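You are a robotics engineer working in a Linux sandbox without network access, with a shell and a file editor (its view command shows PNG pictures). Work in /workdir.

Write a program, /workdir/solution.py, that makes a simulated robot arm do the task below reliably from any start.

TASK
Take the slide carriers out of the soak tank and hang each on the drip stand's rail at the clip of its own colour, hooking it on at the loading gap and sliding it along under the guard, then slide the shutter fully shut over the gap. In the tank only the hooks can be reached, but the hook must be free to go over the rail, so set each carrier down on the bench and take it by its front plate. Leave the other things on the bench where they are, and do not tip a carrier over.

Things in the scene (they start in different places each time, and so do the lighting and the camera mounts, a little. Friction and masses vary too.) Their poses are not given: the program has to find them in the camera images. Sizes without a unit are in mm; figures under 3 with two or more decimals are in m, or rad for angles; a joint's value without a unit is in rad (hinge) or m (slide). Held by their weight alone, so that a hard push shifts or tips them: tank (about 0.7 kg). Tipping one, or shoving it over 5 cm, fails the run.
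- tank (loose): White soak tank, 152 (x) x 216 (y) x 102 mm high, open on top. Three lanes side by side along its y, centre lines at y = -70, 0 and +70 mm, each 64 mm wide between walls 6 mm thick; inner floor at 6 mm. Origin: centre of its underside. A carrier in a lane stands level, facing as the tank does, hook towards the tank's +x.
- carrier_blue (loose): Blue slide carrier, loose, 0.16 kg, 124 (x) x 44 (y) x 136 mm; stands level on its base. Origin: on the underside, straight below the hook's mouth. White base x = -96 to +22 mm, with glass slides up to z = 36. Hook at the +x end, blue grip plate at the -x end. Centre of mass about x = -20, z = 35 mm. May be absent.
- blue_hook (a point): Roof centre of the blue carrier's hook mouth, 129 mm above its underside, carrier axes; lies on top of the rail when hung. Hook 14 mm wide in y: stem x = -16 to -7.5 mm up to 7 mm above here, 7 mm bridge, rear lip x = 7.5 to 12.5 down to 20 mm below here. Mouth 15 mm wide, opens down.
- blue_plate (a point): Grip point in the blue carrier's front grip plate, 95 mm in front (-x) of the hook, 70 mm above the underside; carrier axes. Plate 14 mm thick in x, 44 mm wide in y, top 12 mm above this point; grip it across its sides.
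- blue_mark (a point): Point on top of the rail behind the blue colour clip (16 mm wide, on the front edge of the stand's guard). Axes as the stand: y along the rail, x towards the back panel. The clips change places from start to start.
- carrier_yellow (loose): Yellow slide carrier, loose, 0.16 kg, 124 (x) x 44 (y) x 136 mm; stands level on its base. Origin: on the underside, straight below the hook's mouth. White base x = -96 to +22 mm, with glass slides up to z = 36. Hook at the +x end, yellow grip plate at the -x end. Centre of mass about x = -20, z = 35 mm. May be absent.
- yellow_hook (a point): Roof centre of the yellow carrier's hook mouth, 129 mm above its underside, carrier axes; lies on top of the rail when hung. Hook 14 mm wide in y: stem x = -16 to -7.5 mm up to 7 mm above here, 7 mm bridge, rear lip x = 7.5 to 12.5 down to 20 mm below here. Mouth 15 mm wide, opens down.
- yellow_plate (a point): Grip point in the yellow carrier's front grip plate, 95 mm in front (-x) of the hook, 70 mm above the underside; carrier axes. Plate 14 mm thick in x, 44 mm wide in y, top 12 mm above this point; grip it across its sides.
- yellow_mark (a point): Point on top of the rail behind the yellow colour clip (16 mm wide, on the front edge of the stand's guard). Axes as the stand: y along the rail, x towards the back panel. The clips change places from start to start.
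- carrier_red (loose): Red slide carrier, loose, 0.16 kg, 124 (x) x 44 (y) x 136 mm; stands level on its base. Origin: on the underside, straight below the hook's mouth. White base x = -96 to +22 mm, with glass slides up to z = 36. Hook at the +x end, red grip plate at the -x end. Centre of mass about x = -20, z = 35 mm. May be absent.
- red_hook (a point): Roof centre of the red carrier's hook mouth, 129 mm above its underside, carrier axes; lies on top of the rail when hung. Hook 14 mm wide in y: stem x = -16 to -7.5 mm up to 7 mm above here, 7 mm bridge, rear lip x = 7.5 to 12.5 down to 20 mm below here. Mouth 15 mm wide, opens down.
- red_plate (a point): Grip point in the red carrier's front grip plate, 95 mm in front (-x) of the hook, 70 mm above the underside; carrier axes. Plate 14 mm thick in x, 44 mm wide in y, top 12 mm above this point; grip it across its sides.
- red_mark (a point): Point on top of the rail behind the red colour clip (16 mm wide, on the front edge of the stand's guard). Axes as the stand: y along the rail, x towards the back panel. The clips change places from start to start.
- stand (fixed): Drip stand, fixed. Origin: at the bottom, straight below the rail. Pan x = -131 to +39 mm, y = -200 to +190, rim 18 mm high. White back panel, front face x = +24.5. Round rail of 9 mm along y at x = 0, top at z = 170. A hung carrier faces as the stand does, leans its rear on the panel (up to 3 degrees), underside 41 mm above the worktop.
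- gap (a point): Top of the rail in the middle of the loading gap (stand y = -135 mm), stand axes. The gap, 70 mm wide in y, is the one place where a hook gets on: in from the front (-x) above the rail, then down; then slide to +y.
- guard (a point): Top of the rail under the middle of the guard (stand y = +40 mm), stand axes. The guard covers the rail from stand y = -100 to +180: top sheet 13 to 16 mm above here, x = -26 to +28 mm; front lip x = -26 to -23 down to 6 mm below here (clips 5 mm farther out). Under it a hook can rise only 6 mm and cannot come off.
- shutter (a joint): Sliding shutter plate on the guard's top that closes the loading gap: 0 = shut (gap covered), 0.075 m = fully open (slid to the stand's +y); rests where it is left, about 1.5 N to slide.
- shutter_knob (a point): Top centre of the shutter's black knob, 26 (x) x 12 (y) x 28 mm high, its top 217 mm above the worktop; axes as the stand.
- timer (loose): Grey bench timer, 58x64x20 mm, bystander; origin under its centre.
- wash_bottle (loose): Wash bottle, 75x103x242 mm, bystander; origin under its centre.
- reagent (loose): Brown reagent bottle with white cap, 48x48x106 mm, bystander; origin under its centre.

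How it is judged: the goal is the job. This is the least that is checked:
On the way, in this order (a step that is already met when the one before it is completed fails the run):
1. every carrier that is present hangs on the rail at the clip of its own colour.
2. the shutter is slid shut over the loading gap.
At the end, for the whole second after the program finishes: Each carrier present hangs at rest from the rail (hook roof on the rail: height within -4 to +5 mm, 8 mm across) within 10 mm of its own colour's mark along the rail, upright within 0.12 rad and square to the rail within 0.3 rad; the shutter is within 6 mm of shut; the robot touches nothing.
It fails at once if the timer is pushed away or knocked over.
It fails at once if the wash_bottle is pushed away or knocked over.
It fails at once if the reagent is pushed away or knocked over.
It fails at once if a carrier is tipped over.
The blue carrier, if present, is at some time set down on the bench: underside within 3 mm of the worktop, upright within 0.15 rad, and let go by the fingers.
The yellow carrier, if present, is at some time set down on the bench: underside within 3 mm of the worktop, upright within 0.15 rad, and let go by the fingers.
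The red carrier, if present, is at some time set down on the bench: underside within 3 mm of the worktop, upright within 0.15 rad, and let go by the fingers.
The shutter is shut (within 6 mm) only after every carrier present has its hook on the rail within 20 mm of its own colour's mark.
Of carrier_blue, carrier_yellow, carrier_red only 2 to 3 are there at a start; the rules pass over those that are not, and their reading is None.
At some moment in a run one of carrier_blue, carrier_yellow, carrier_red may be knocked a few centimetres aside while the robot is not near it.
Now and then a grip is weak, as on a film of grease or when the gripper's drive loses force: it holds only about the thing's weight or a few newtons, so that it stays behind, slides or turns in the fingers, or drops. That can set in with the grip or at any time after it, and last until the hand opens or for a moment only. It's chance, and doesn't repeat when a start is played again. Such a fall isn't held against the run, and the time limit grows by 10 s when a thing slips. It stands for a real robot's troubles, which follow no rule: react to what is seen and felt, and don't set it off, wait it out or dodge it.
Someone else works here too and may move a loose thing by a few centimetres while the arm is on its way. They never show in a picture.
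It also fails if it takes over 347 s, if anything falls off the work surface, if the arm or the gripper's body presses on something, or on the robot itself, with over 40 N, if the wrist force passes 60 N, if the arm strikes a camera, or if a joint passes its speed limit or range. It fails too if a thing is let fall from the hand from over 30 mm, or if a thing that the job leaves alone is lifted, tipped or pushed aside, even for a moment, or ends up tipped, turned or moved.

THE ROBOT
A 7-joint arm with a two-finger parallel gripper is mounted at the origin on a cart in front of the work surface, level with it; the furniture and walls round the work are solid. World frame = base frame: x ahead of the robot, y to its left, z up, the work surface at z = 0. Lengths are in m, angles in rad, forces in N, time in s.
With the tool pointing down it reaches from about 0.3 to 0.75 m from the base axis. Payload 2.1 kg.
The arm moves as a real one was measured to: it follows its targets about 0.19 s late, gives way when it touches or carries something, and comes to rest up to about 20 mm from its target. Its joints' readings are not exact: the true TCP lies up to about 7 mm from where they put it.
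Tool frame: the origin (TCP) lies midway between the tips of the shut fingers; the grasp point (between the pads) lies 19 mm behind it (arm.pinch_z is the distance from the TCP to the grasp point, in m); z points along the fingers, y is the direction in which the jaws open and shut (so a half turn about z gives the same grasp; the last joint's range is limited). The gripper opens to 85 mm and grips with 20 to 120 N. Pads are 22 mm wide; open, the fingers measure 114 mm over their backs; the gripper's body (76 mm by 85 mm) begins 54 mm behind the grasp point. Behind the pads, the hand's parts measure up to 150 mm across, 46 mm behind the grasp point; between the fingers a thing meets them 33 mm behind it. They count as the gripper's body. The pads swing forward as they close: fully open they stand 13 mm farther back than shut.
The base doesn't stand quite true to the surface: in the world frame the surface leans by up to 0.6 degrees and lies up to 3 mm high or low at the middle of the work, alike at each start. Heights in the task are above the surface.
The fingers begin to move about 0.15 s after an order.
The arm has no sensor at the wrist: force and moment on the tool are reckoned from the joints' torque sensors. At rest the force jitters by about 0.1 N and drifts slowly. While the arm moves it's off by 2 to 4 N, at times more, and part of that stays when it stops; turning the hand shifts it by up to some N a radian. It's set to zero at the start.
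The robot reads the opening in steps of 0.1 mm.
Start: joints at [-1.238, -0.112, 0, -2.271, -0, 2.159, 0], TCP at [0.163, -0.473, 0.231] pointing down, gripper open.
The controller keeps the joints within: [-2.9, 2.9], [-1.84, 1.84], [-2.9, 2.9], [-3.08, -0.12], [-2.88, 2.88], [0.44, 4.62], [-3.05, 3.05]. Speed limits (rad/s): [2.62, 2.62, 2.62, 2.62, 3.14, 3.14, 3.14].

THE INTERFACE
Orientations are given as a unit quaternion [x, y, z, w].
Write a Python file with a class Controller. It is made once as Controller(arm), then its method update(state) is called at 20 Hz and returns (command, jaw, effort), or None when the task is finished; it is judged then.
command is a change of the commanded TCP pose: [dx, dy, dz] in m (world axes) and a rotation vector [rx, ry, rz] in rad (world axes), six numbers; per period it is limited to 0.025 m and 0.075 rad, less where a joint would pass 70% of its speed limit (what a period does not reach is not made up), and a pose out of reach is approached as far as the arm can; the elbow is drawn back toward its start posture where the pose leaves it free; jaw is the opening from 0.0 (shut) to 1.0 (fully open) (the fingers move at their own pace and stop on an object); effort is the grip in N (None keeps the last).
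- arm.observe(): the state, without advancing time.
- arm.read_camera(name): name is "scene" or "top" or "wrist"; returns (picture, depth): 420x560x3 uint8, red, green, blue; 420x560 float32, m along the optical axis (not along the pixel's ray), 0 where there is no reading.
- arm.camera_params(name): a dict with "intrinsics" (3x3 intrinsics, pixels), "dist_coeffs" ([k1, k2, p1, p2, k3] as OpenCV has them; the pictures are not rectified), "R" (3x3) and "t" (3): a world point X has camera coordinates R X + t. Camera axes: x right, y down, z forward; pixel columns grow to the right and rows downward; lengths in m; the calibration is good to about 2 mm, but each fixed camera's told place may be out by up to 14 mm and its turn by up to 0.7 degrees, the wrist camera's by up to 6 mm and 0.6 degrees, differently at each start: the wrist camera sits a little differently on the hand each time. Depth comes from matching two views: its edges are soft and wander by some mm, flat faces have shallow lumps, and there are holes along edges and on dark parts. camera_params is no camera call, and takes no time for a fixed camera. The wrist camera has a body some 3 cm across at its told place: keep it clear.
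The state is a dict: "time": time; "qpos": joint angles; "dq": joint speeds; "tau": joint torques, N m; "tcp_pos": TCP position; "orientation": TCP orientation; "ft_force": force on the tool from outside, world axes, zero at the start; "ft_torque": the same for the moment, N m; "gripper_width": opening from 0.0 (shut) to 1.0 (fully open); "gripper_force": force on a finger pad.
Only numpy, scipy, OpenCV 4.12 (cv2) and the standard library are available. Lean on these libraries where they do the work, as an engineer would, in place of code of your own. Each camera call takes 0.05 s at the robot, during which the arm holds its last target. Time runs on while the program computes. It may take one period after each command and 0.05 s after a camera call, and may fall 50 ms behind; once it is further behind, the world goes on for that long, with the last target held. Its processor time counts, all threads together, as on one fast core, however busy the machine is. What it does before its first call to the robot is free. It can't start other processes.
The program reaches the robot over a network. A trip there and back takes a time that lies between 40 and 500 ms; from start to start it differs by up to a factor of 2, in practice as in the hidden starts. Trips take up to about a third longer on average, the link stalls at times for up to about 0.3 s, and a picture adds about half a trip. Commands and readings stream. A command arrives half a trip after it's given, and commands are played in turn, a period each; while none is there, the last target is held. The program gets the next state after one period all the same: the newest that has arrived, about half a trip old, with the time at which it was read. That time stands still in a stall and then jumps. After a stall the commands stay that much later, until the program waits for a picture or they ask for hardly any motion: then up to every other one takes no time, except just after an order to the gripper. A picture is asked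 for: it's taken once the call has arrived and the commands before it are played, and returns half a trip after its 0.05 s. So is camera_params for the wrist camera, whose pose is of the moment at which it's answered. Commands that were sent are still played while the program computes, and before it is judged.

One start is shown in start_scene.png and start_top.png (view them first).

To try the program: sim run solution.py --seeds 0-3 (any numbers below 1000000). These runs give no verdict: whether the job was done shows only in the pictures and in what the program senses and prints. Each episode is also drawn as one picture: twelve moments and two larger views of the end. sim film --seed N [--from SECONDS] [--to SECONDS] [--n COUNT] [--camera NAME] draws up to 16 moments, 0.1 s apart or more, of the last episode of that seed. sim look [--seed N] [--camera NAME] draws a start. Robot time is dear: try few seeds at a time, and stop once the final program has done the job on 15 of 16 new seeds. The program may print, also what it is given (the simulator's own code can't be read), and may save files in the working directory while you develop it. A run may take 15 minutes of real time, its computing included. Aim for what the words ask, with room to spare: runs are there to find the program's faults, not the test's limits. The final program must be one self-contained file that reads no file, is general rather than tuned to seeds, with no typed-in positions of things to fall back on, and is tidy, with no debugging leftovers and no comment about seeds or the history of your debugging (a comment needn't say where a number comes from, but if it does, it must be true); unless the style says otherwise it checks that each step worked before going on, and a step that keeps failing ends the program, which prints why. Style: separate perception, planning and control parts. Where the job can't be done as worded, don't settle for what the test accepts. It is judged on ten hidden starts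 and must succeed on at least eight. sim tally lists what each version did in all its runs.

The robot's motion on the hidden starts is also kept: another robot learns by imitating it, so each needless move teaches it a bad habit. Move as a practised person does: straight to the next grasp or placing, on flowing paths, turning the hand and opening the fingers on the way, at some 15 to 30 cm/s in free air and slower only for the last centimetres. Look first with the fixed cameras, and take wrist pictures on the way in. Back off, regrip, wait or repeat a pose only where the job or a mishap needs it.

View /workdir/start_scene.png

View /workdir/start_top.png

```bash
cd /workdir; ls -la; sim --help; sim run --help; sim look --help; sim film --help; nproc; python3 -V; python3 -c "import numpy, scipy, cv2; print(numpy.__version__, scipy.__version__, cv2.__version__)"; pip list 2>/dev/null
```

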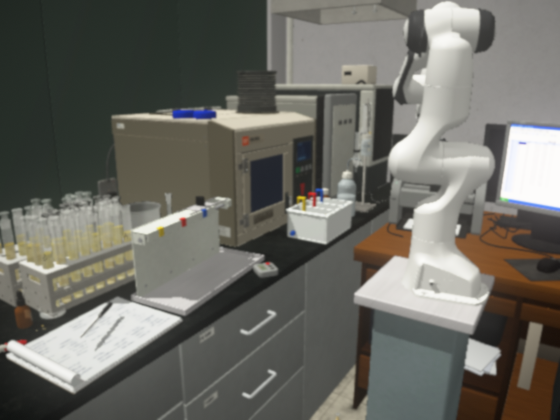

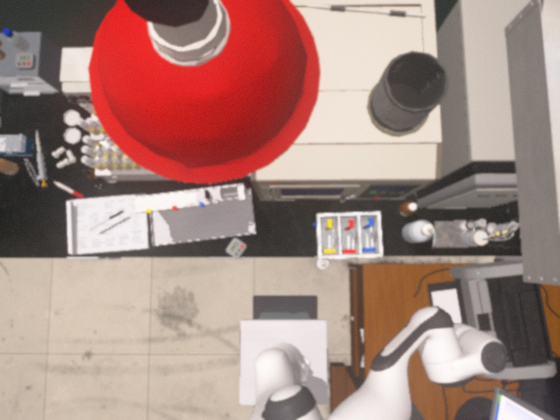

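```text
total 604
drwxr-xr-x  3 agent agent   4096 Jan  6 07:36 .
drwxr-xr-x 23 root  root    4096 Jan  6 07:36 ..
drwxr-xr-x  2 agent agent   4096 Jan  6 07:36 pics
-rw-r--r--  1 agent agent 247453 Jan  1  1970 start_scene.png
-rw-r--r--  1 agent agent 352851 Jan  1  1970 start_top.png
usage: sim [-h] {run,look,film,tally} ...

positional arguments:
  {run,look,film,tally}

options:
  -h, --help            show this help message and exit
usage: sim run [-h] [--seeds SEEDS] [--film] program

positional arguments:
  program

options:
  -h, --help     show this help message and exit
  --seeds SEEDS
  --film
usage: sim look [-h] [--seed SEED] [--camera CAMERA]

options:
  -h, --help       show this help message and exit
  --seed SEED
  --camera CAMERA
usage: sim film [-h] [--seed SEED] [--from START] [--to STOP] [--n N]
                [--camera CAMERA]

options:
  -h, --help       show this help message and exit
  --seed SEED
  --from START
  --to STOP
  --n N
  --camera CAMERA
4
Python 3.13.15
2.3.5 1.16.1 4.12.0
```

```bash
cd /workdir; ls pics; for s in 1 2 3; do sim look --seed $s; done; sim look --seed 1 --camera top;  sim look --seed 1 --camera wrist; ls pics; sim tally
```

```text
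picture: /workdir/pics/look_1.png
picture: /workdir/pics/look_2.png
picture: /workdir/pics/look_3.png
picture: /workdir/pics/look_4.png
picture: /workdir/pics/look_5.png
look_1.png
look_2.png
look_3.png
look_4.png
look_5.png
no runs yet
```

View /workdir/pics/look_1.png

View /workdir/pics/look_2.png

View /workdir/pics/look_4.png

View /workdir/pics/look_5.png

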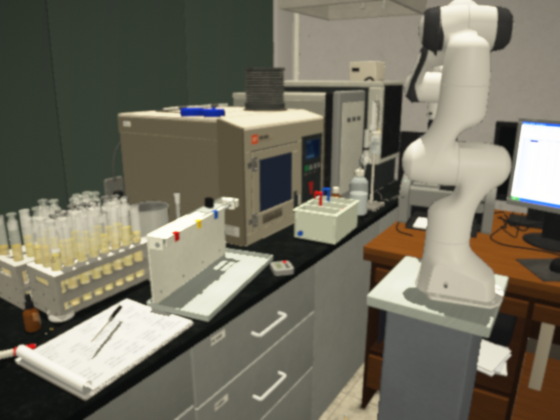

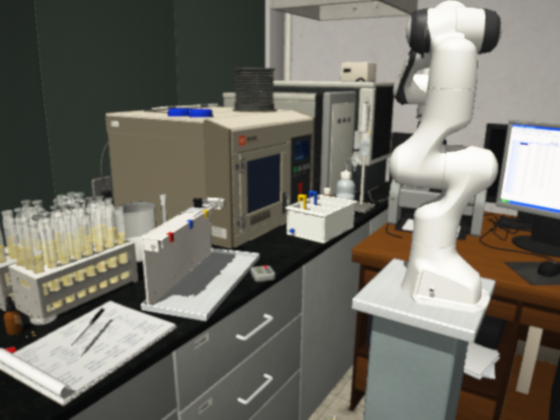

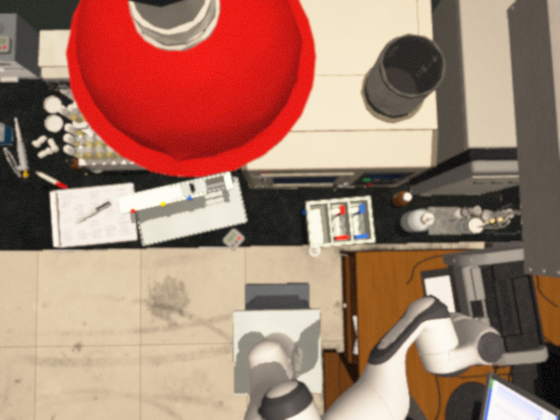

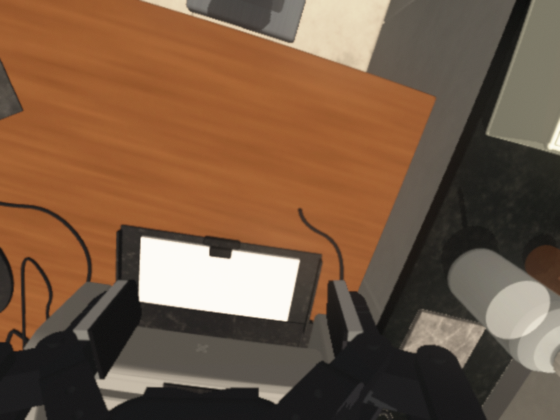

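```bash
mkdir -p /workdir/dev /workdir/data; cd /workdir; cat > dev/grab.py <<'E'
import numpy as np, pickle, time, os
class Controller:
    def __init__(s, arm):
        s.arm=arm
    def update(s, st):
        a=s.arm
        d={'st':st}
        print([x for x in dir(a) if not x.startswith('_')], a.pinch_z)
        for n in ('scene','top','wrist'):
            t=a.observe()['time']
            d[n]=a.read_camera(n)+(a.camera_params(n),)
            print(n,t,a.observe()['time'],d[n][2])
        print(st)
        k=len([f for f in os.listdir('/workdir/data') if f.startswith('g')])
        pickle.dump(d,open('/workdir/data/g%d_%d.pkl'%(k,os.getpid()),'wb'))
        return None
E
time sim run dev/grab.py --seeds 0-7; ls data
```

```text
seed 0: ran (2.04 s)
  peaks (forces smoothed over 0.04 s; joint_speed as a share of its limit): {'wrist_N': 0.04, 'joint_speed': 0.0}
  printed:
    ['IKError', 'camera_params', 'observe', 'pinch_z', 'read_camera'] 0.0187
    scene 0.0 0.1583 {'intrinsics': array([[448.25594826,   0.        , 275.89625995],
           [  0.        , 448.25594826, 205.63686072],
           [  0.        ,   0.        ,   1.        ]]), 'dist_coeffs': array([-0.08252163,  0.        ,  0.        ,  0.        ,  0.        ]), 'R': array([[-0.85049586, -0.52558041, -0.02054312],
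           [-0.12985577,  0.2476602 , -0.96010515],
           [ 0.50970018, -0.81389782, -0.27888363]]), 't': array([0.39500064, 0.20044043, 1.18290682])}
    top 0.1583 0.3917 {'intrinsics': array([[391.49523936,   0.        , 281.19547479],
           [  0.        , 391.49523936, 212.96148908],
           [  0.        ,   0.        ,   1.        ]]), 'dist_coeffs': array([-0.01545797,  0.        ,  0.        ,  0.        ,  0.        ]), 'R': array([[-3.01597646e-03, -9.99995451e-01,  3.04200211e-05],
           [-9.96020430e-01,  3.00127817e-03, -8.90746597e-02],
           [ 8.90741633e-02, -2.98946040e-04, -9.96024952e-01]]), 't': array([0.00172642, 0.53838478, 1.41464023])}
    wrist 0.3917 0.6917 {'intrinsics': array([[330.37475989,   0.        , 280.01351521],
           [  0.        , 330.37475989, 210.11125936],
           [  0.        ,   0.        ,   1.        ]]), 'dist_coeffs': array([-0.05732695,  0.        ,  0.        ,  0.        ,  0.        ]), 'R': array([[ 9.44944854e-01,  3.27229286e-01, -4.65329210e-04],
           [ 3.10805547e-01, -8.97071111e-01,  3.14107202e-01],
           [ 1.02367642e-01, -2.96958611e-01, -9.49387407e-01]]), 't': array([-0.01699745, -0.51386141,  0.22289442])}
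    {'time': 0.0, 'qpos': array([-1.23800732e+00, -1.04978001e-01,  1.41689949e-05, -2.26987332e+00,
            6.64354048e-08,  2.15928563e+00,  1.39760047e-05]), 'dq': array([-0.00110891, -0.0004299 , -0.00120504, -0.00010498,  0.00036089,
            0.00172861,  0.00036559]), 'tau': array([  0.12138922, -27.75012919,   0.05516628,  23.32241209,
             0.66669213,   2.52535926,  -0.04561511]), 'tcp_pos': array([ 0.16326256, -0.47232188,  0.22843107]), 'orientation': array([ 0.81445378, -0.58022166, -0.00228486, -0.00162682]), 'ft_force': array([0., 0., 0.]), 'ft_torque': array([-0.00328935, -0.00212767, -0.00494771]), 'gripper_force': 0.0, 'gripper_width': 0.9997306791569086}
seed 1: ran (1.95 s)
  peaks (forces smoothed over 0.04 s; joint_speed as a share of its limit): {'wrist_N': 0.04, 'joint_speed': 0.0}
  printed:
    ['IKError', 'camera_params', 'observe', 'pinch_z', 'read_camera'] 0.0187
    scene 0.0 0.1333 {'intrinsics': array([[448.25594826,   0.        , 275.89625995],
           [  0.        , 448.25594826, 205.63686072],
           [  0.        ,   0.        ,   1.        ]]), 'dist_coeffs': array([-0.08252163,  0.        ,  0.        ,  0.        ,  0.        ]), 'R': array([[-0.8324671 , -0.55406309, -0.00355313],
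           [-0.15188708,  0.23436454, -0.96021017],
           [ 0.53284974, -0.7988037 , -0.27925579]]), 't': array([0.45003969, 0.20333229, 1.17645842])}
    top 0.1333 0.325 {'intrinsics': array([[391.49523936,   0.        , 281.19547479],
           [  0.        , 391.49523936, 212.96148908],
           [  0.        ,   0.        ,   1.        ]]), 'dist_coeffs': array([-0.01545797,  0.        ,  0.        ,  0.        ,  0.        ]), 'R': array([[-1.89867114e-02, -9.99819193e-01, -1.04229437e-03],
           [-9.97688470e-01,  1.90142596e-02, -6.52393637e-02],
           [ 6.52473864e-02, -1.98795890e-04, -9.97869099e-01]]), 't': array([0.00197899, 0.49362092, 1.41699916])}
    wrist 0.325 0.6083 {'intrinsics': array([[330.37475989,   0.        , 280.01351521],
           [  0.        , 330.37475989, 210.11125936],
           [  0.        ,   0.        ,   1.        ]]), 'dist_coeffs': array([-0.05732695,  0.        ,  0.        ,  0.        ,  0.        ]), 'R': array([[ 9.44944791e-01,  3.27229469e-01, -4.65396704e-04],
           [ 3.10805779e-01, -8.97071154e-01,  3.14106848e-01],
           [ 1.02367523e-01, -2.96958278e-01, -9.49387524e-01]]), 't': array([-0.01700675, -0.51386294,  0.22289717])}
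    {'time': 0.0, 'qpos': array([-1.23799841e+00, -1.04969833e-01,  1.73939558e-06, -2.26988220e+00,
            2.58417319e-06,  2.15930920e+00, -3.64066468e-06]), 'dq': array([-9.30288547e-04,  2.37407099e-05,  1.12544400e-03,  9.51747382e-04,
            5.14220672e-04,  8.01413894e-04,  7.15548108e-04]), 'tau': array([  0.12247654, -27.74203852,   0.05905577,  23.33204313,
             0.6738992 ,   2.52846665,  -0.04574179]), 'tcp_pos': array([ 0.16326214, -0.47232412,  0.22842502]), 'orientation': array([ 0.81445749, -0.58021647, -0.0022812 , -0.00162633]), 'ft_force': array([0., 0., 0.]), 'ft_torque': array([ 0.00488245, -0.01117081,  0.003305  ]), 'gripper_force': 0.0, 'gripper_width': 0.9997306791569086}
seed 2: ran (2.37 s)
  peaks (forces smoothed over 0.04 s; joint_speed as a share of its limit): {'wrist_N': 0.04, 'joint_speed': 0.0}
  printed:
    ['IKError', 'camera_params', 'observe', 'pinch_z', 'read_camera'] 0.0187
    scene 0.0 0.2167 {'intrinsics': array([[448.25594826,   0.        , 275.89625995],
           [  0.        , 448.25594826, 205.63686072],
           [  0.        ,   0.        ,   1.        ]]), 'dist_coeffs': array([-0.08252163,  0.        ,  0.        ,  0.        ,  0.        ]), 'R': array([[-0.83754969, -0.54635097,  0.00333804],
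           [-0.15878201,  0.23755599, -0.95830863],
           [ 0.52277987, -0.80316111, -0.28571565]]), 't': array([0.40603435, 0.20191216, 1.186564  ])}
    top 0.2167 0.5083 {'intrinsics': array([[391.49523936,   0.        , 281.19547479],
           [  0.        , 391.49523936, 212.96148908],
           [  0.        ,   0.        ,   1.        ]]), 'dist_coeffs': array([-0.01545797,  0.        ,  0.        ,  0.        ,  0.        ]), 'R': array([[-0.03064111, -0.99949277, -0.00867866],
           [-0.99547041,  0.0312973 , -0.08977268],
           [ 0.08999876,  0.00588861, -0.99592447]]), 't': array([0.00643065, 0.5255765 , 1.44265769])}
    wrist 0.5083 0.9833 {'intrinsics': array([[330.37475989,   0.        , 280.01351521],
           [  0.        , 330.37475989, 210.11125936],
           [  0.        ,   0.        ,   1.        ]]), 'dist_coeffs': array([-0.05732695,  0.        ,  0.        ,  0.        ,  0.        ]), 'R': array([[ 9.44944725e-01,  3.27229658e-01, -4.65432089e-04],
           [ 3.10805978e-01, -8.97071115e-01,  3.14106762e-01],
           [ 1.02367523e-01, -2.96958187e-01, -9.49387553e-01]]), 't': array([-0.01701395, -0.51386211,  0.22289906])}
    {'time': 0.0, 'qpos': array([-1.23798641e+00, -1.04969528e-01,  7.47170537e-06, -2.26987416e+00,
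           -7.11266740e-06,  2.15931635e+00,  2.29913908e-06]), 'dq': array([ 0.00087405,  0.00051111,  0.00053862, -0.0009955 ,  0.00036343,
            0.00017814,  0.00033796]), 'tau': array([  0.12124326, -27.74946484,   0.04696361,  23.32232384,
             0.66890866,   2.52590836,  -0.05436646]), 'tcp_pos': array([ 0.16327052, -0.47232695,  0.22842911]), 'orientation': array([ 0.81446249, -0.58020949, -0.00227767, -0.00161847]), 'ft_force': array([0., 0., 0.]), 'ft_torque': array([ 0.00122963,  0.00641505, -0.00349387]), 'gripper_force': 0.0, 'gripper_width': 0.9997306791569086}
seed 3: ran (1.97 s)
  peaks (forces smoothed over 0.04 s; joint_speed as a share of its limit): {'wrist_N': 0.04, 'joint_speed': 0.0}
  printed:
    ['IKError', 'camera_params', 'observe', 'pinch_z', 'read_camera'] 0.0187
    scene 0.0 0.1417 {'intrinsics': array([[448.25594826,   0.        , 275.89625995],
           [  0.        , 448.25594826, 205.63686072],
           [  0.        ,   0.        ,   1.        ]]), 'dist_coeffs': array([-0.08252163,  0.        ,  0.        ,  0.        ,  0.        ]), 'R': array([[-0.83123823, -0.55530632,  0.02603638],
           [-0.16984786,  0.20909207, -0.96303282],
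           [ 0.52933421, -0.80493192, -0.26812292]]), 't': array([0.42312199, 0.23761511, 1.186526  ])}
    top 0.1417 0.3333 {'intrinsics': array([[391.49523936,   0.        , 281.19547479],
           [  0.        , 391.49523936, 212.96148908],
           [  0.        ,   0.        ,   1.        ]]), 'dist_coeffs': array([-0.01545797,  0.        ,  0.        ,  0.        ,  0.        ]), 'R': array([[-1.21724275e-02, -9.99925908e-01, -1.01659939e-04],
           [-9.97281807e-01,  1.21476285e-02, -7.26734704e-02],
           [ 7.26693208e-02, -7.83228938e-04, -9.97355782e-01]]), 't': array([-0.01332178,  0.51430362,  1.44360915])}
    wrist 0.3333 0.625 {'intrinsics': array([[330.37475989,   0.        , 280.01351521],
           [  0.        , 330.37475989, 210.11125936],
           [  0.        ,   0.        ,   1.        ]]), 'dist_coeffs': array([-0.05732695,  0.        ,  0.        ,  0.        ,  0.        ]), 'R': array([[ 9.44944713e-01,  3.27229693e-01, -4.65271785e-04],
           [ 3.10805934e-01, -8.97071032e-01,  3.14107045e-01],
           [ 1.02367770e-01, -2.96958400e-01, -9.49387459e-01]]), 't': array([-0.01700189, -0.51386422,  0.22289585])}
    {'time': 0.0, 'qpos': array([-1.23799506e+00, -1.04971131e-01, -1.43028014e-06, -2.26987517e+00,
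            1.45797673e-05,  2.15930451e+00,  5.10957765e-06]), 'dq': array([ 0.00023644,  0.00075219, -0.00043447, -0.00071109, -0.00022837,
           -0.00086901,  0.00017867]), 'tau': array([  0.12945741, -27.74600984,   0.05118766,  23.31493501,
             0.66869832,   2.5306044 ,  -0.04405323]), 'tcp_pos': array([ 0.16326496, -0.47232507,  0.22842843]), 'orientation': array([ 0.81445307, -0.58022267, -0.00227674, -0.00162946]), 'ft_force': array([0., 0., 0.]), 'ft_torque': array([-0.00324948, -0.00451736, -0.00690784]), 'gripper_force': 0.0, 'gripper_width': 0.9997306791569086}
seed 4: ran (2.06 s)
  peaks (forces smoothed over 0.04 s; joint_speed as a share of its limit): {'wrist_N': 0.04, 'joint_speed': 0.0}
  printed:
    ['IKError', 'camera_params', 'observe', 'pinch_z', 'read_camera'] 0.0187
    scene 0.0 0.1667 {'intrinsics': array([[448.25594826,   0.        , 275.89625995],
           [  0.        , 448.25594826, 205.63686072],
           [  0.        ,   0.        ,   1.        ]]), 'dist_coeffs': array([-0.08252163,  0.        ,  0.        ,  0.        ,  0.        ]), 'R': array([[-0.83649117, -0.54777526,  0.01499281],
           [-0.17024691,  0.23377814, -0.95726891],
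           [ 0.52086323, -0.80329948, -0.2888104 ]]), 't': array([0.42831749, 0.22281442, 1.20276923])}
    top 0.1667 0.375 {'intrinsics': array([[391.49523936,   0.        , 281.19547479],
           [  0.        , 391.49523936, 212.96148908],
           [  0.        ,   0.        ,   1.        ]]), 'dist_coeffs': array([-0.01545797,  0.        ,  0.        ,  0.        ,  0.        ]), 'R': array([[-0.03807214, -0.99926903,  0.00345253],
           [-0.99510318,  0.03759759, -0.09141161],
           [ 0.09121499, -0.00691586, -0.99580721]]), 't': array([3.41094388e-04, 5.33820925e-01, 1.39632048e+00])}
    wrist 0.375 0.7083 {'intrinsics': array([[330.37475989,   0.        , 280.01351521],
           [  0.        , 330.37475989, 210.11125936],
           [  0.        ,   0.        ,   1.        ]]), 'dist_coeffs': array([-0.05732695,  0.        ,  0.        ,  0.        ,  0.        ]), 'R': array([[ 9.44944796e-01,  3.27229456e-01, -4.65257811e-04],
           [ 3.10805706e-01, -8.97071117e-01,  3.14107026e-01],
           [ 1.02367702e-01, -2.96958404e-01, -9.49387466e-01]]), 't': array([-0.01700867, -0.51386263,  0.22289755])}
    {'time': 0.0, 'qpos': array([-1.23799631e+00, -1.04969457e-01,  4.95490136e-06, -2.26986802e+00,
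            4.44336555e-06,  2.15930390e+00, -1.42315589e-05]), 'dq': array([-0.00024058, -0.00046645, -0.00075419,  0.00018311,  0.00024012,
           -0.00037047,  0.0001755 ]), 'tau': array([  0.12414674, -27.75601266,   0.04823107,  23.32380757,
             0.66501777,   2.53655957,  -0.05632643]), 'tcp_pos': array([ 0.16326642, -0.47232743,  0.22843077]), 'orientation': array([ 0.81446181, -0.58021043, -0.00227739, -0.00162437]), 'ft_force': array([0., 0., 0.]), 'ft_torque': array([ 0.01283073, -0.00921557,  0.01377874]), 'gripper_force': 0.0, 'gripper_width': 0.9997306791569086}
seed 5: ran (2.08 s)
  peaks (forces smoothed over 0.04 s; joint_speed as a share of its limit): {'wrist_N': 0.04, 'joint_speed': 0.0}
  printed:
    ['IKError', 'camera_params', 'observe', 'pinch_z', 'read_camera'] 0.0187
    scene 0.0 0.1583 {'intrinsics': array([[448.25594826,   0.        , 275.89625995],
           [  0.        , 448.25594826, 205.63686072],
           [  0.        ,   0.        ,   1.        ]]), 'dist_coeffs': array([-0.08252163,  0.        ,  0.        ,  0.        ,  0.        ]), 'R': array([[-0.83030021, -0.5573    , -0.00427465],
           [-0.1369112 ,  0.21140184, -0.96776267],
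           [ 0.54023781, -0.8029483 , -0.2518276 ]]), 't': array([0.4539033 , 0.23596978, 1.18360294])}
    top 0.1583 0.375 {'intrinsics': array([[391.49523936,   0.        , 281.19547479],
           [  0.        , 391.49523936, 212.96148908],
           [  0.        ,   0.        ,   1.        ]]), 'dist_coeffs': array([-0.01545797,  0.        ,  0.        ,  0.        ,  0.        ]), 'R': array([[-2.51987341e-02, -9.99681987e-01,  9.74353799e-04],
           [-9.94785143e-01,  2.49789193e-02, -9.88866653e-02],
           [ 9.88308797e-02, -3.46109147e-03, -9.95098225e-01]]), 't': array([-0.00320347,  0.52479914,  1.42684153])}
    wrist 0.375 0.7333 {'intrinsics': array([[330.37475989,   0.        , 280.01351521],
           [  0.        , 330.37475989, 210.11125936],
           [  0.        ,   0.        ,   1.        ]]), 'dist_coeffs': array([-0.05732695,  0.        ,  0.        ,  0.        ,  0.        ]), 'R': array([[ 9.44944725e-01,  3.27229659e-01, -4.65440616e-04],
           [ 3.10805958e-01, -8.97071045e-01,  3.14106982e-01],
           [ 1.02367587e-01, -2.96958397e-01, -9.49387480e-01]]), 't': array([-0.01700771, -0.51386175,  0.22289734])}
    {'time': 0.0, 'qpos': array([-1.23799439e+00, -1.04978908e-01,  2.63739800e-06, -2.26988876e+00,
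            6.13648120e-06,  2.15929270e+00, -1.69310272e-05]), 'dq': array([-0.00048654, -0.00100679,  0.00017804, -0.00012402,  0.00031006,
           -0.00166639, -0.00053271]), 'tau': array([  0.12752134, -27.75797775,   0.0556463 ,  23.31121092,
             0.66355778,   2.52389906,  -0.04231343]), 'tcp_pos': array([ 0.16326295, -0.47231697,  0.22842517]), 'orientation': array([ 0.81446218, -0.58020985, -0.00228606, -0.00163157]), 'ft_force': array([0., 0., 0.]), 'ft_torque': array([-0.00108434,  0.00290245,  0.00465265]), 'gripper_force': 0.0, 'gripper_width': 0.9997306791569086}
seed 6: ran (2.29 s)
  peaks (forces smoothed over 0.04 s; joint_speed as a share of its limit): {'wrist_N': 0.04, 'joint_speed': 0.0}
  printed:
    ['IKError', 'camera_params', 'observe', 'pinch_z', 'read_camera'] 0.0187
    scene 0.0 0.2 {'intrinsics': array([[448.25594826,   0.        , 275.89625995],
           [  0.        , 448.25594826, 205.63686072],
           [  0.        ,   0.        ,   1.        ]]), 'dist_coeffs': array([-0.08252163,  0.        ,  0.        ,  0.        ,  0.        ]), 'R': array([[-0.83987802, -0.54234988, -0.02148296],
           [-0.13037993,  0.24000984, -0.96197523],
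           [ 0.52688328, -0.80514091, -0.27229053]]), 't': array([0.45270808, 0.22737713, 1.19775205])}
    top 0.2 0.475 {'intrinsics': array([[391.49523936,   0.        , 281.19547479],
           [  0.        , 391.49523936, 212.96148908],
           [  0.        ,   0.        ,   1.        ]]), 'dist_coeffs': array([-0.01545797,  0.        ,  0.        ,  0.        ,  0.        ]), 'R': array([[ 2.69689735e-02, -9.99636169e-01,  4.51152375e-04],
           [-9.95889875e-01, -2.69069344e-02, -8.64833779e-02],
           [ 8.64640517e-02,  1.88306985e-03, -9.96253192e-01]]), 't': array([-0.03915313,  0.51075549,  1.43952937])}
    wrist 0.475 0.9167 {'intrinsics': array([[330.37475989,   0.        , 280.01351521],
           [  0.        , 330.37475989, 210.11125936],
           [  0.        ,   0.        ,   1.        ]]), 'dist_coeffs': array([-0.05732695,  0.        ,  0.        ,  0.        ,  0.        ]), 'R': array([[ 9.44944776e-01,  3.27229513e-01, -4.65219084e-04],
           [ 3.10805736e-01, -8.97071068e-01,  3.14107138e-01],
           [ 1.02367791e-01, -2.96958492e-01, -9.49387429e-01]]), 't': array([-0.01700519, -0.51386409,  0.22289671])}
    {'time': 0.0, 'qpos': array([-1.23800812e+00, -1.04980372e-01,  2.31547527e-06, -2.26987899e+00,
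           -1.00746438e-05,  2.15931481e+00, -1.51015753e-06]), 'dq': array([ 1.93122720e-04, -5.62070304e-04, -5.83208987e-04,  2.73457465e-04,
            2.02495059e-05, -4.45097184e-04,  2.91178131e-04]), 'tau': array([  0.13100803, -27.74245777,   0.05551157,  23.32386348,
             0.65998272,   2.53005554,  -0.05139055]), 'tcp_pos': array([ 0.16325694, -0.4723302 ,  0.22843222]), 'orientation': array([ 0.81445629, -0.5802182 , -0.00227638, -0.00161642]), 'ft_force': array([0., 0., 0.]), 'ft_torque': array([0.0056448, 0.0020542, 0.0026181]), 'gripper_force': 0.0, 'gripper_width': 0.9997306791569086}
seed 7: ran (1.94 s)
  peaks (forces smoothed over 0.04 s; joint_speed as a share of its limit): {'wrist_N': 0.04, 'joint_speed': 0.0}
  printed:
    ['IKError', 'camera_params', 'observe', 'pinch_z', 'read_camera'] 0.0187
    scene 0.0 0.1417 {'intrinsics': array([[448.25594826,   0.        , 275.89625995],
           [  0.        , 448.25594826, 205.63686072],
           [  0.        ,   0.        ,   1.        ]]), 'dist_coeffs': array([-0.08252163,  0.        ,  0.        ,  0.        ,  0.        ]), 'R': array([[-0.83573422, -0.54909288, -0.00673257],
           [-0.13491026,  0.21719077, -0.96676129],
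           [ 0.53230399, -0.8070472 , -0.25559202]]), 't': array([0.41135401, 0.22413188, 1.18557974])}
    top 0.1417 0.325 {'intrinsics': array([[391.49523936,   0.        , 281.19547479],
           [  0.        , 391.49523936, 212.96148908],
           [  0.        ,   0.        ,   1.        ]]), 'dist_coeffs': array([-0.01545797,  0.        ,  0.        ,  0.        ,  0.        ]), 'R': array([[-0.01213636, -0.99961168,  0.02508364],
           [-0.99681602,  0.01011774, -0.07909146],
           [ 0.07880695, -0.02596366, -0.99655173]]), 't': array([-0.03382433,  0.51240315,  1.40846831])}
    wrist 0.325 0.6 {'intrinsics': array([[330.37475989,   0.        , 280.01351521],
           [  0.        , 330.37475989, 210.11125936],
           [  0.        ,   0.        ,   1.        ]]), 'dist_coeffs': array([-0.05732695,  0.        ,  0.        ,  0.        ,  0.        ]), 'R': array([[ 9.44944791e-01,  3.27229469e-01, -4.65396704e-04],
           [ 3.10805779e-01, -8.97071154e-01,  3.14106848e-01],
           [ 1.02367523e-01, -2.96958278e-01, -9.49387524e-01]]), 't': array([-0.0170151 , -0.51386788,  0.22289961])}
    {'time': 0.0, 'qpos': array([-1.23800486e+00, -1.04969153e-01,  4.16441878e-07, -2.26989218e+00,
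            4.51521406e-06,  2.15929558e+00, -1.97864536e-06]), 'dq': array([ 0.00016789,  0.00018321,  0.000809  , -0.00080503,  0.00022176,
            0.0003521 , -0.00028193]), 'tau': array([  0.13799048, -27.75507496,   0.04205552,  23.33135055,
             0.66442289,   2.51666096,  -0.04502047]), 'tcp_pos': array([ 0.16325616, -0.47231754,  0.228419  ]), 'orientation': array([ 0.81445442, -0.58022072, -0.00229058, -0.00163409]), 'ft_force': array([0., 0., 0.]), 'ft_torque': array([-0.00689046,  0.00461444,  0.0125008 ]), 'gripper_force': 0.0, 'gripper_width': 0.9997306791569086}
8 run
g0_947.pkl
g1_948.pkl
g2_949.pkl
g3_946.pkl
g4_980.pkl
g5_978.pkl
g6_984.pkl
g7_987.pkl

real	0m12.146s
user	0m0.025s
sys	0m0.006s
```

```bash
cd /workdir; cat > dev/util.py <<'E'
import numpy as np, cv2, pickle, glob
def cloud(im,dep,p):
    h,w=dep.shape
    uv=np.stack(np.meshgrid(np.arange(w),np.arange(h)),-1).astype(np.float32).reshape(-1,1,2)
    n=cv2.undistortPoints(uv,p['intrinsics'],p['dist_coeffs']).reshape(h,w,2)
    Xc=np.dstack([n*dep[...,None],dep])
    return (Xc-p['t'])@p['R']
def ortho(P,im,ok,x0,x1,y0,y1,res,zmax=.5,r=1):
    ok=ok&(P[...,0]>x0)&(P[...,0]<x1)&(P[...,1]>y0)&(P[...,1]<y1)&(P[...,2]<zmax)
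    p=P[ok];c=im[ok];o=np.argsort(p[:,2]);p=p[o];c=c[o]
    H=int((x1-x0)/res)+1;W=int((y1-y0)/res)+1
    A=np.zeros((H,W,3),np.uint8);Z=np.full((H,W),-1.)
    for a in range(-r,r+1):
      for b in range(-r,r+1):
        i=np.clip(((x1-p[:,0])/res).astype(int)+a,0,H-1);j=np.clip(((y1-p[:,1])/res).astype(int)+b,0,W-1)
        m=p[:,2]>Z[i,j]
        A[i[m],j[m]]=c[m];Z[i[m],j[m]]=p[m,2]
    Zc=cv2.applyColorMap(np.clip((Z+.03)/.33*255,0,255).astype(np.uint8),cv2.COLORMAP_TURBO);Zc[Z<-.5]=0
    A=A[...,::-1].copy()
    for I in (A,Zc):
        for x in np.arange(np.ceil(x0*10),x1*10)/10:
            i=int((x1-x)/res);cv2.line(I,(0,i),(10,i),(0,255,0));cv2.putText(I,'%.1f'%x,(10,i),0,.4,(0,255,0))
        for y in np.arange(np.ceil(y0*10),y1*10)/10:
            j=int((y1-y)/res);cv2.line(I,(j,0),(j,10),(0,255,0));cv2.putText(I,'%.1f'%y,(j,20),0,.4,(0,255,0))
    return A,Zc
E
cat > dev/v1.py <<'E'
from util import *
fs=sorted(glob.glob('../data/g*.pkl'))
rows=[]
for f in fs:
    d=pickle.load(open(f,'rb'))
    im,dep,p=d['top']
    rows.append(cv2.resize(im[150:290,30:530,::-1],None,fx=2,fy=2,interpolation=cv2.INTER_CUBIC))
cv2.imwrite('../pics/a.png',np.hstack([np.vstack(rows[:4]),np.vstack(rows[4:])]))
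d=pickle.load(open(fs[0],'rb'))
rows=[]
for n in ('top','scene'):
    im,dep,p=d[n];P=cloud(im,dep,p)
    A,Z=ortho(P,im,dep>0,.25,.8,-.75,.75,.0015,zmax=.7)
    rows+=[A,Z]
cv2.imwrite('../pics/b.png',np.vstack(rows))
p=d['wrist'][2];st=d['st']
from scipy.spatial.transform import Rotation as Ro
R=Ro.from_quat(st['orientation']).as_matrix()
print(R, R.T@(-p['R'].T@p['t']-st['tcp_pos']), R.T@p['R'].T)
E
cd dev; python3 v1.py
```

View /workdir/pics/a.png

View /workdir/pics/b.png

```text
[[ 3.26687295e-01 -9.45130715e-01 -1.82862996e-03]
 [-9.45115875e-01 -3.26692412e-01  5.29633917e-03]
 [-5.60313236e-03 -1.97950888e-06 -9.99984302e-01]] [-0.08272166 -0.01741874 -0.14412945] [[-5.65701101e-04  9.47612505e-01  3.19421696e-01]
 [-9.99999729e-01 -6.86370445e-04  2.65205117e-04]
 [ 4.70553297e-04 -3.19421459e-01  9.47612637e-01]]
```

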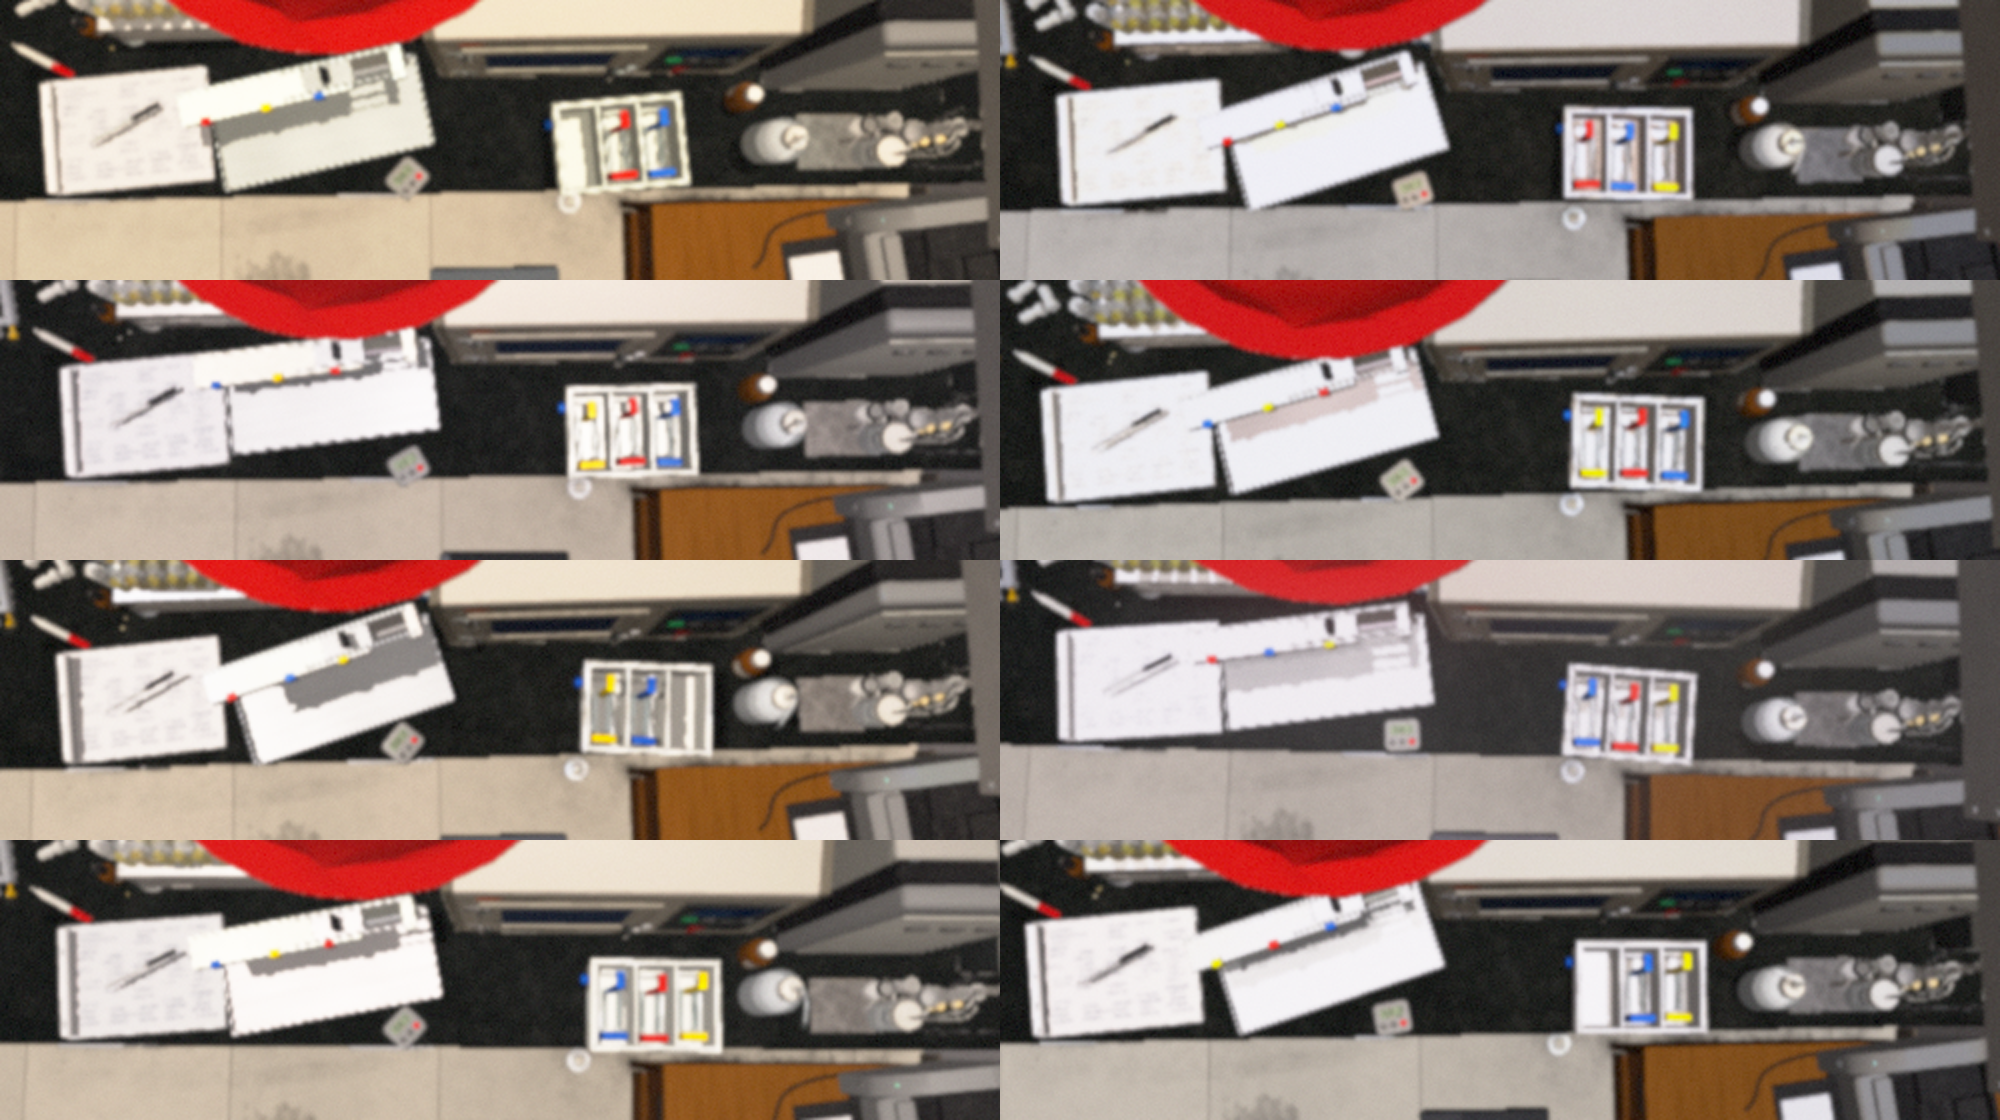

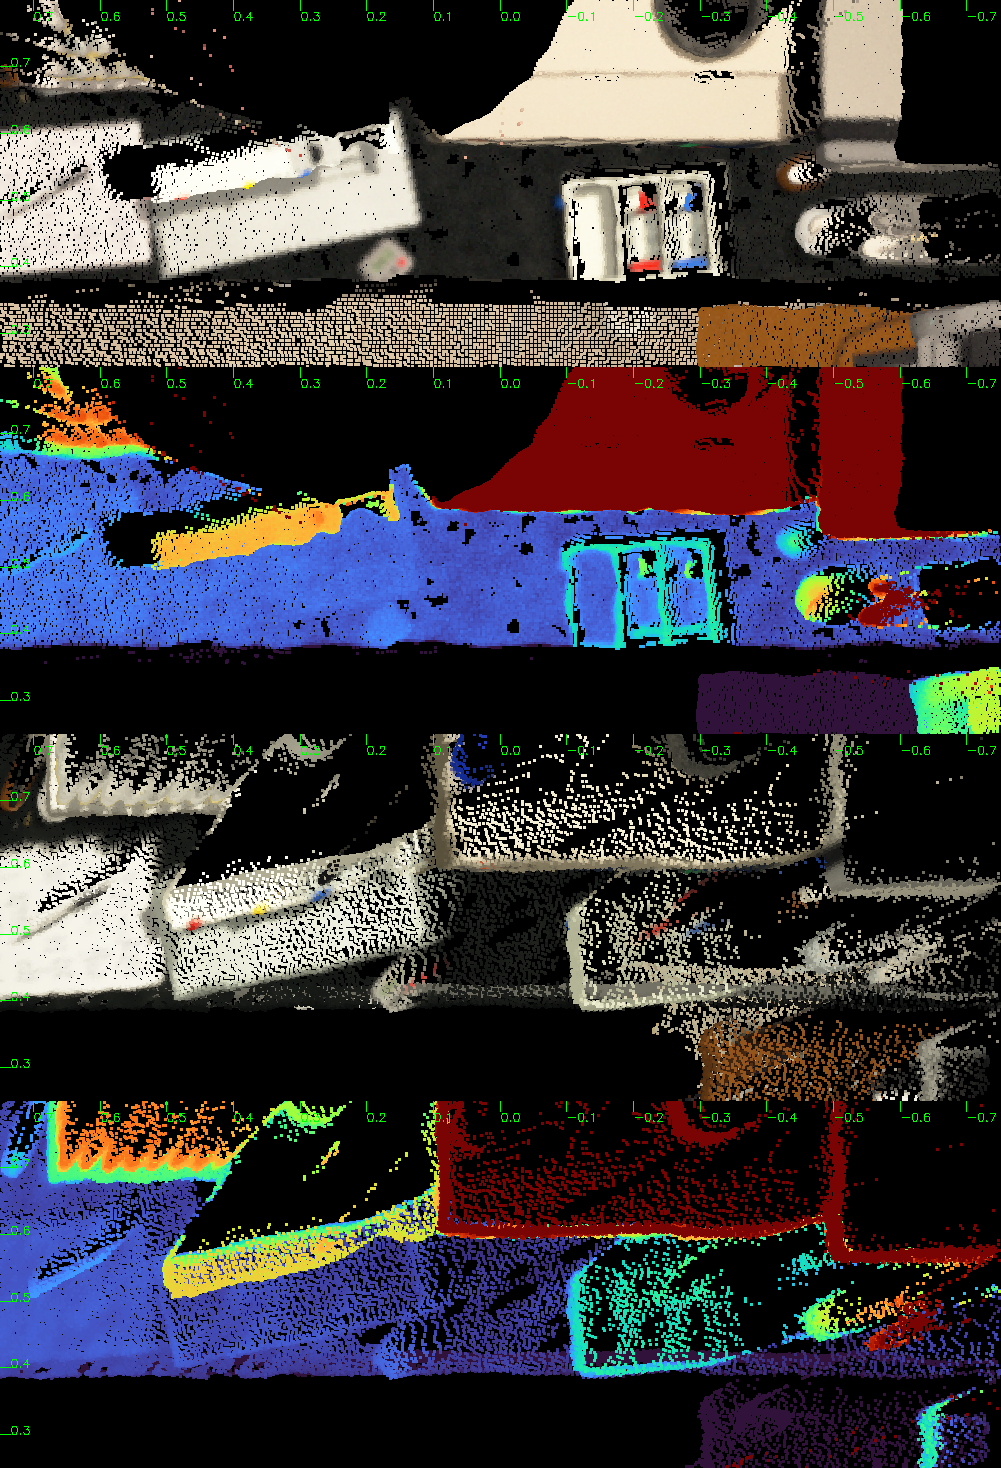

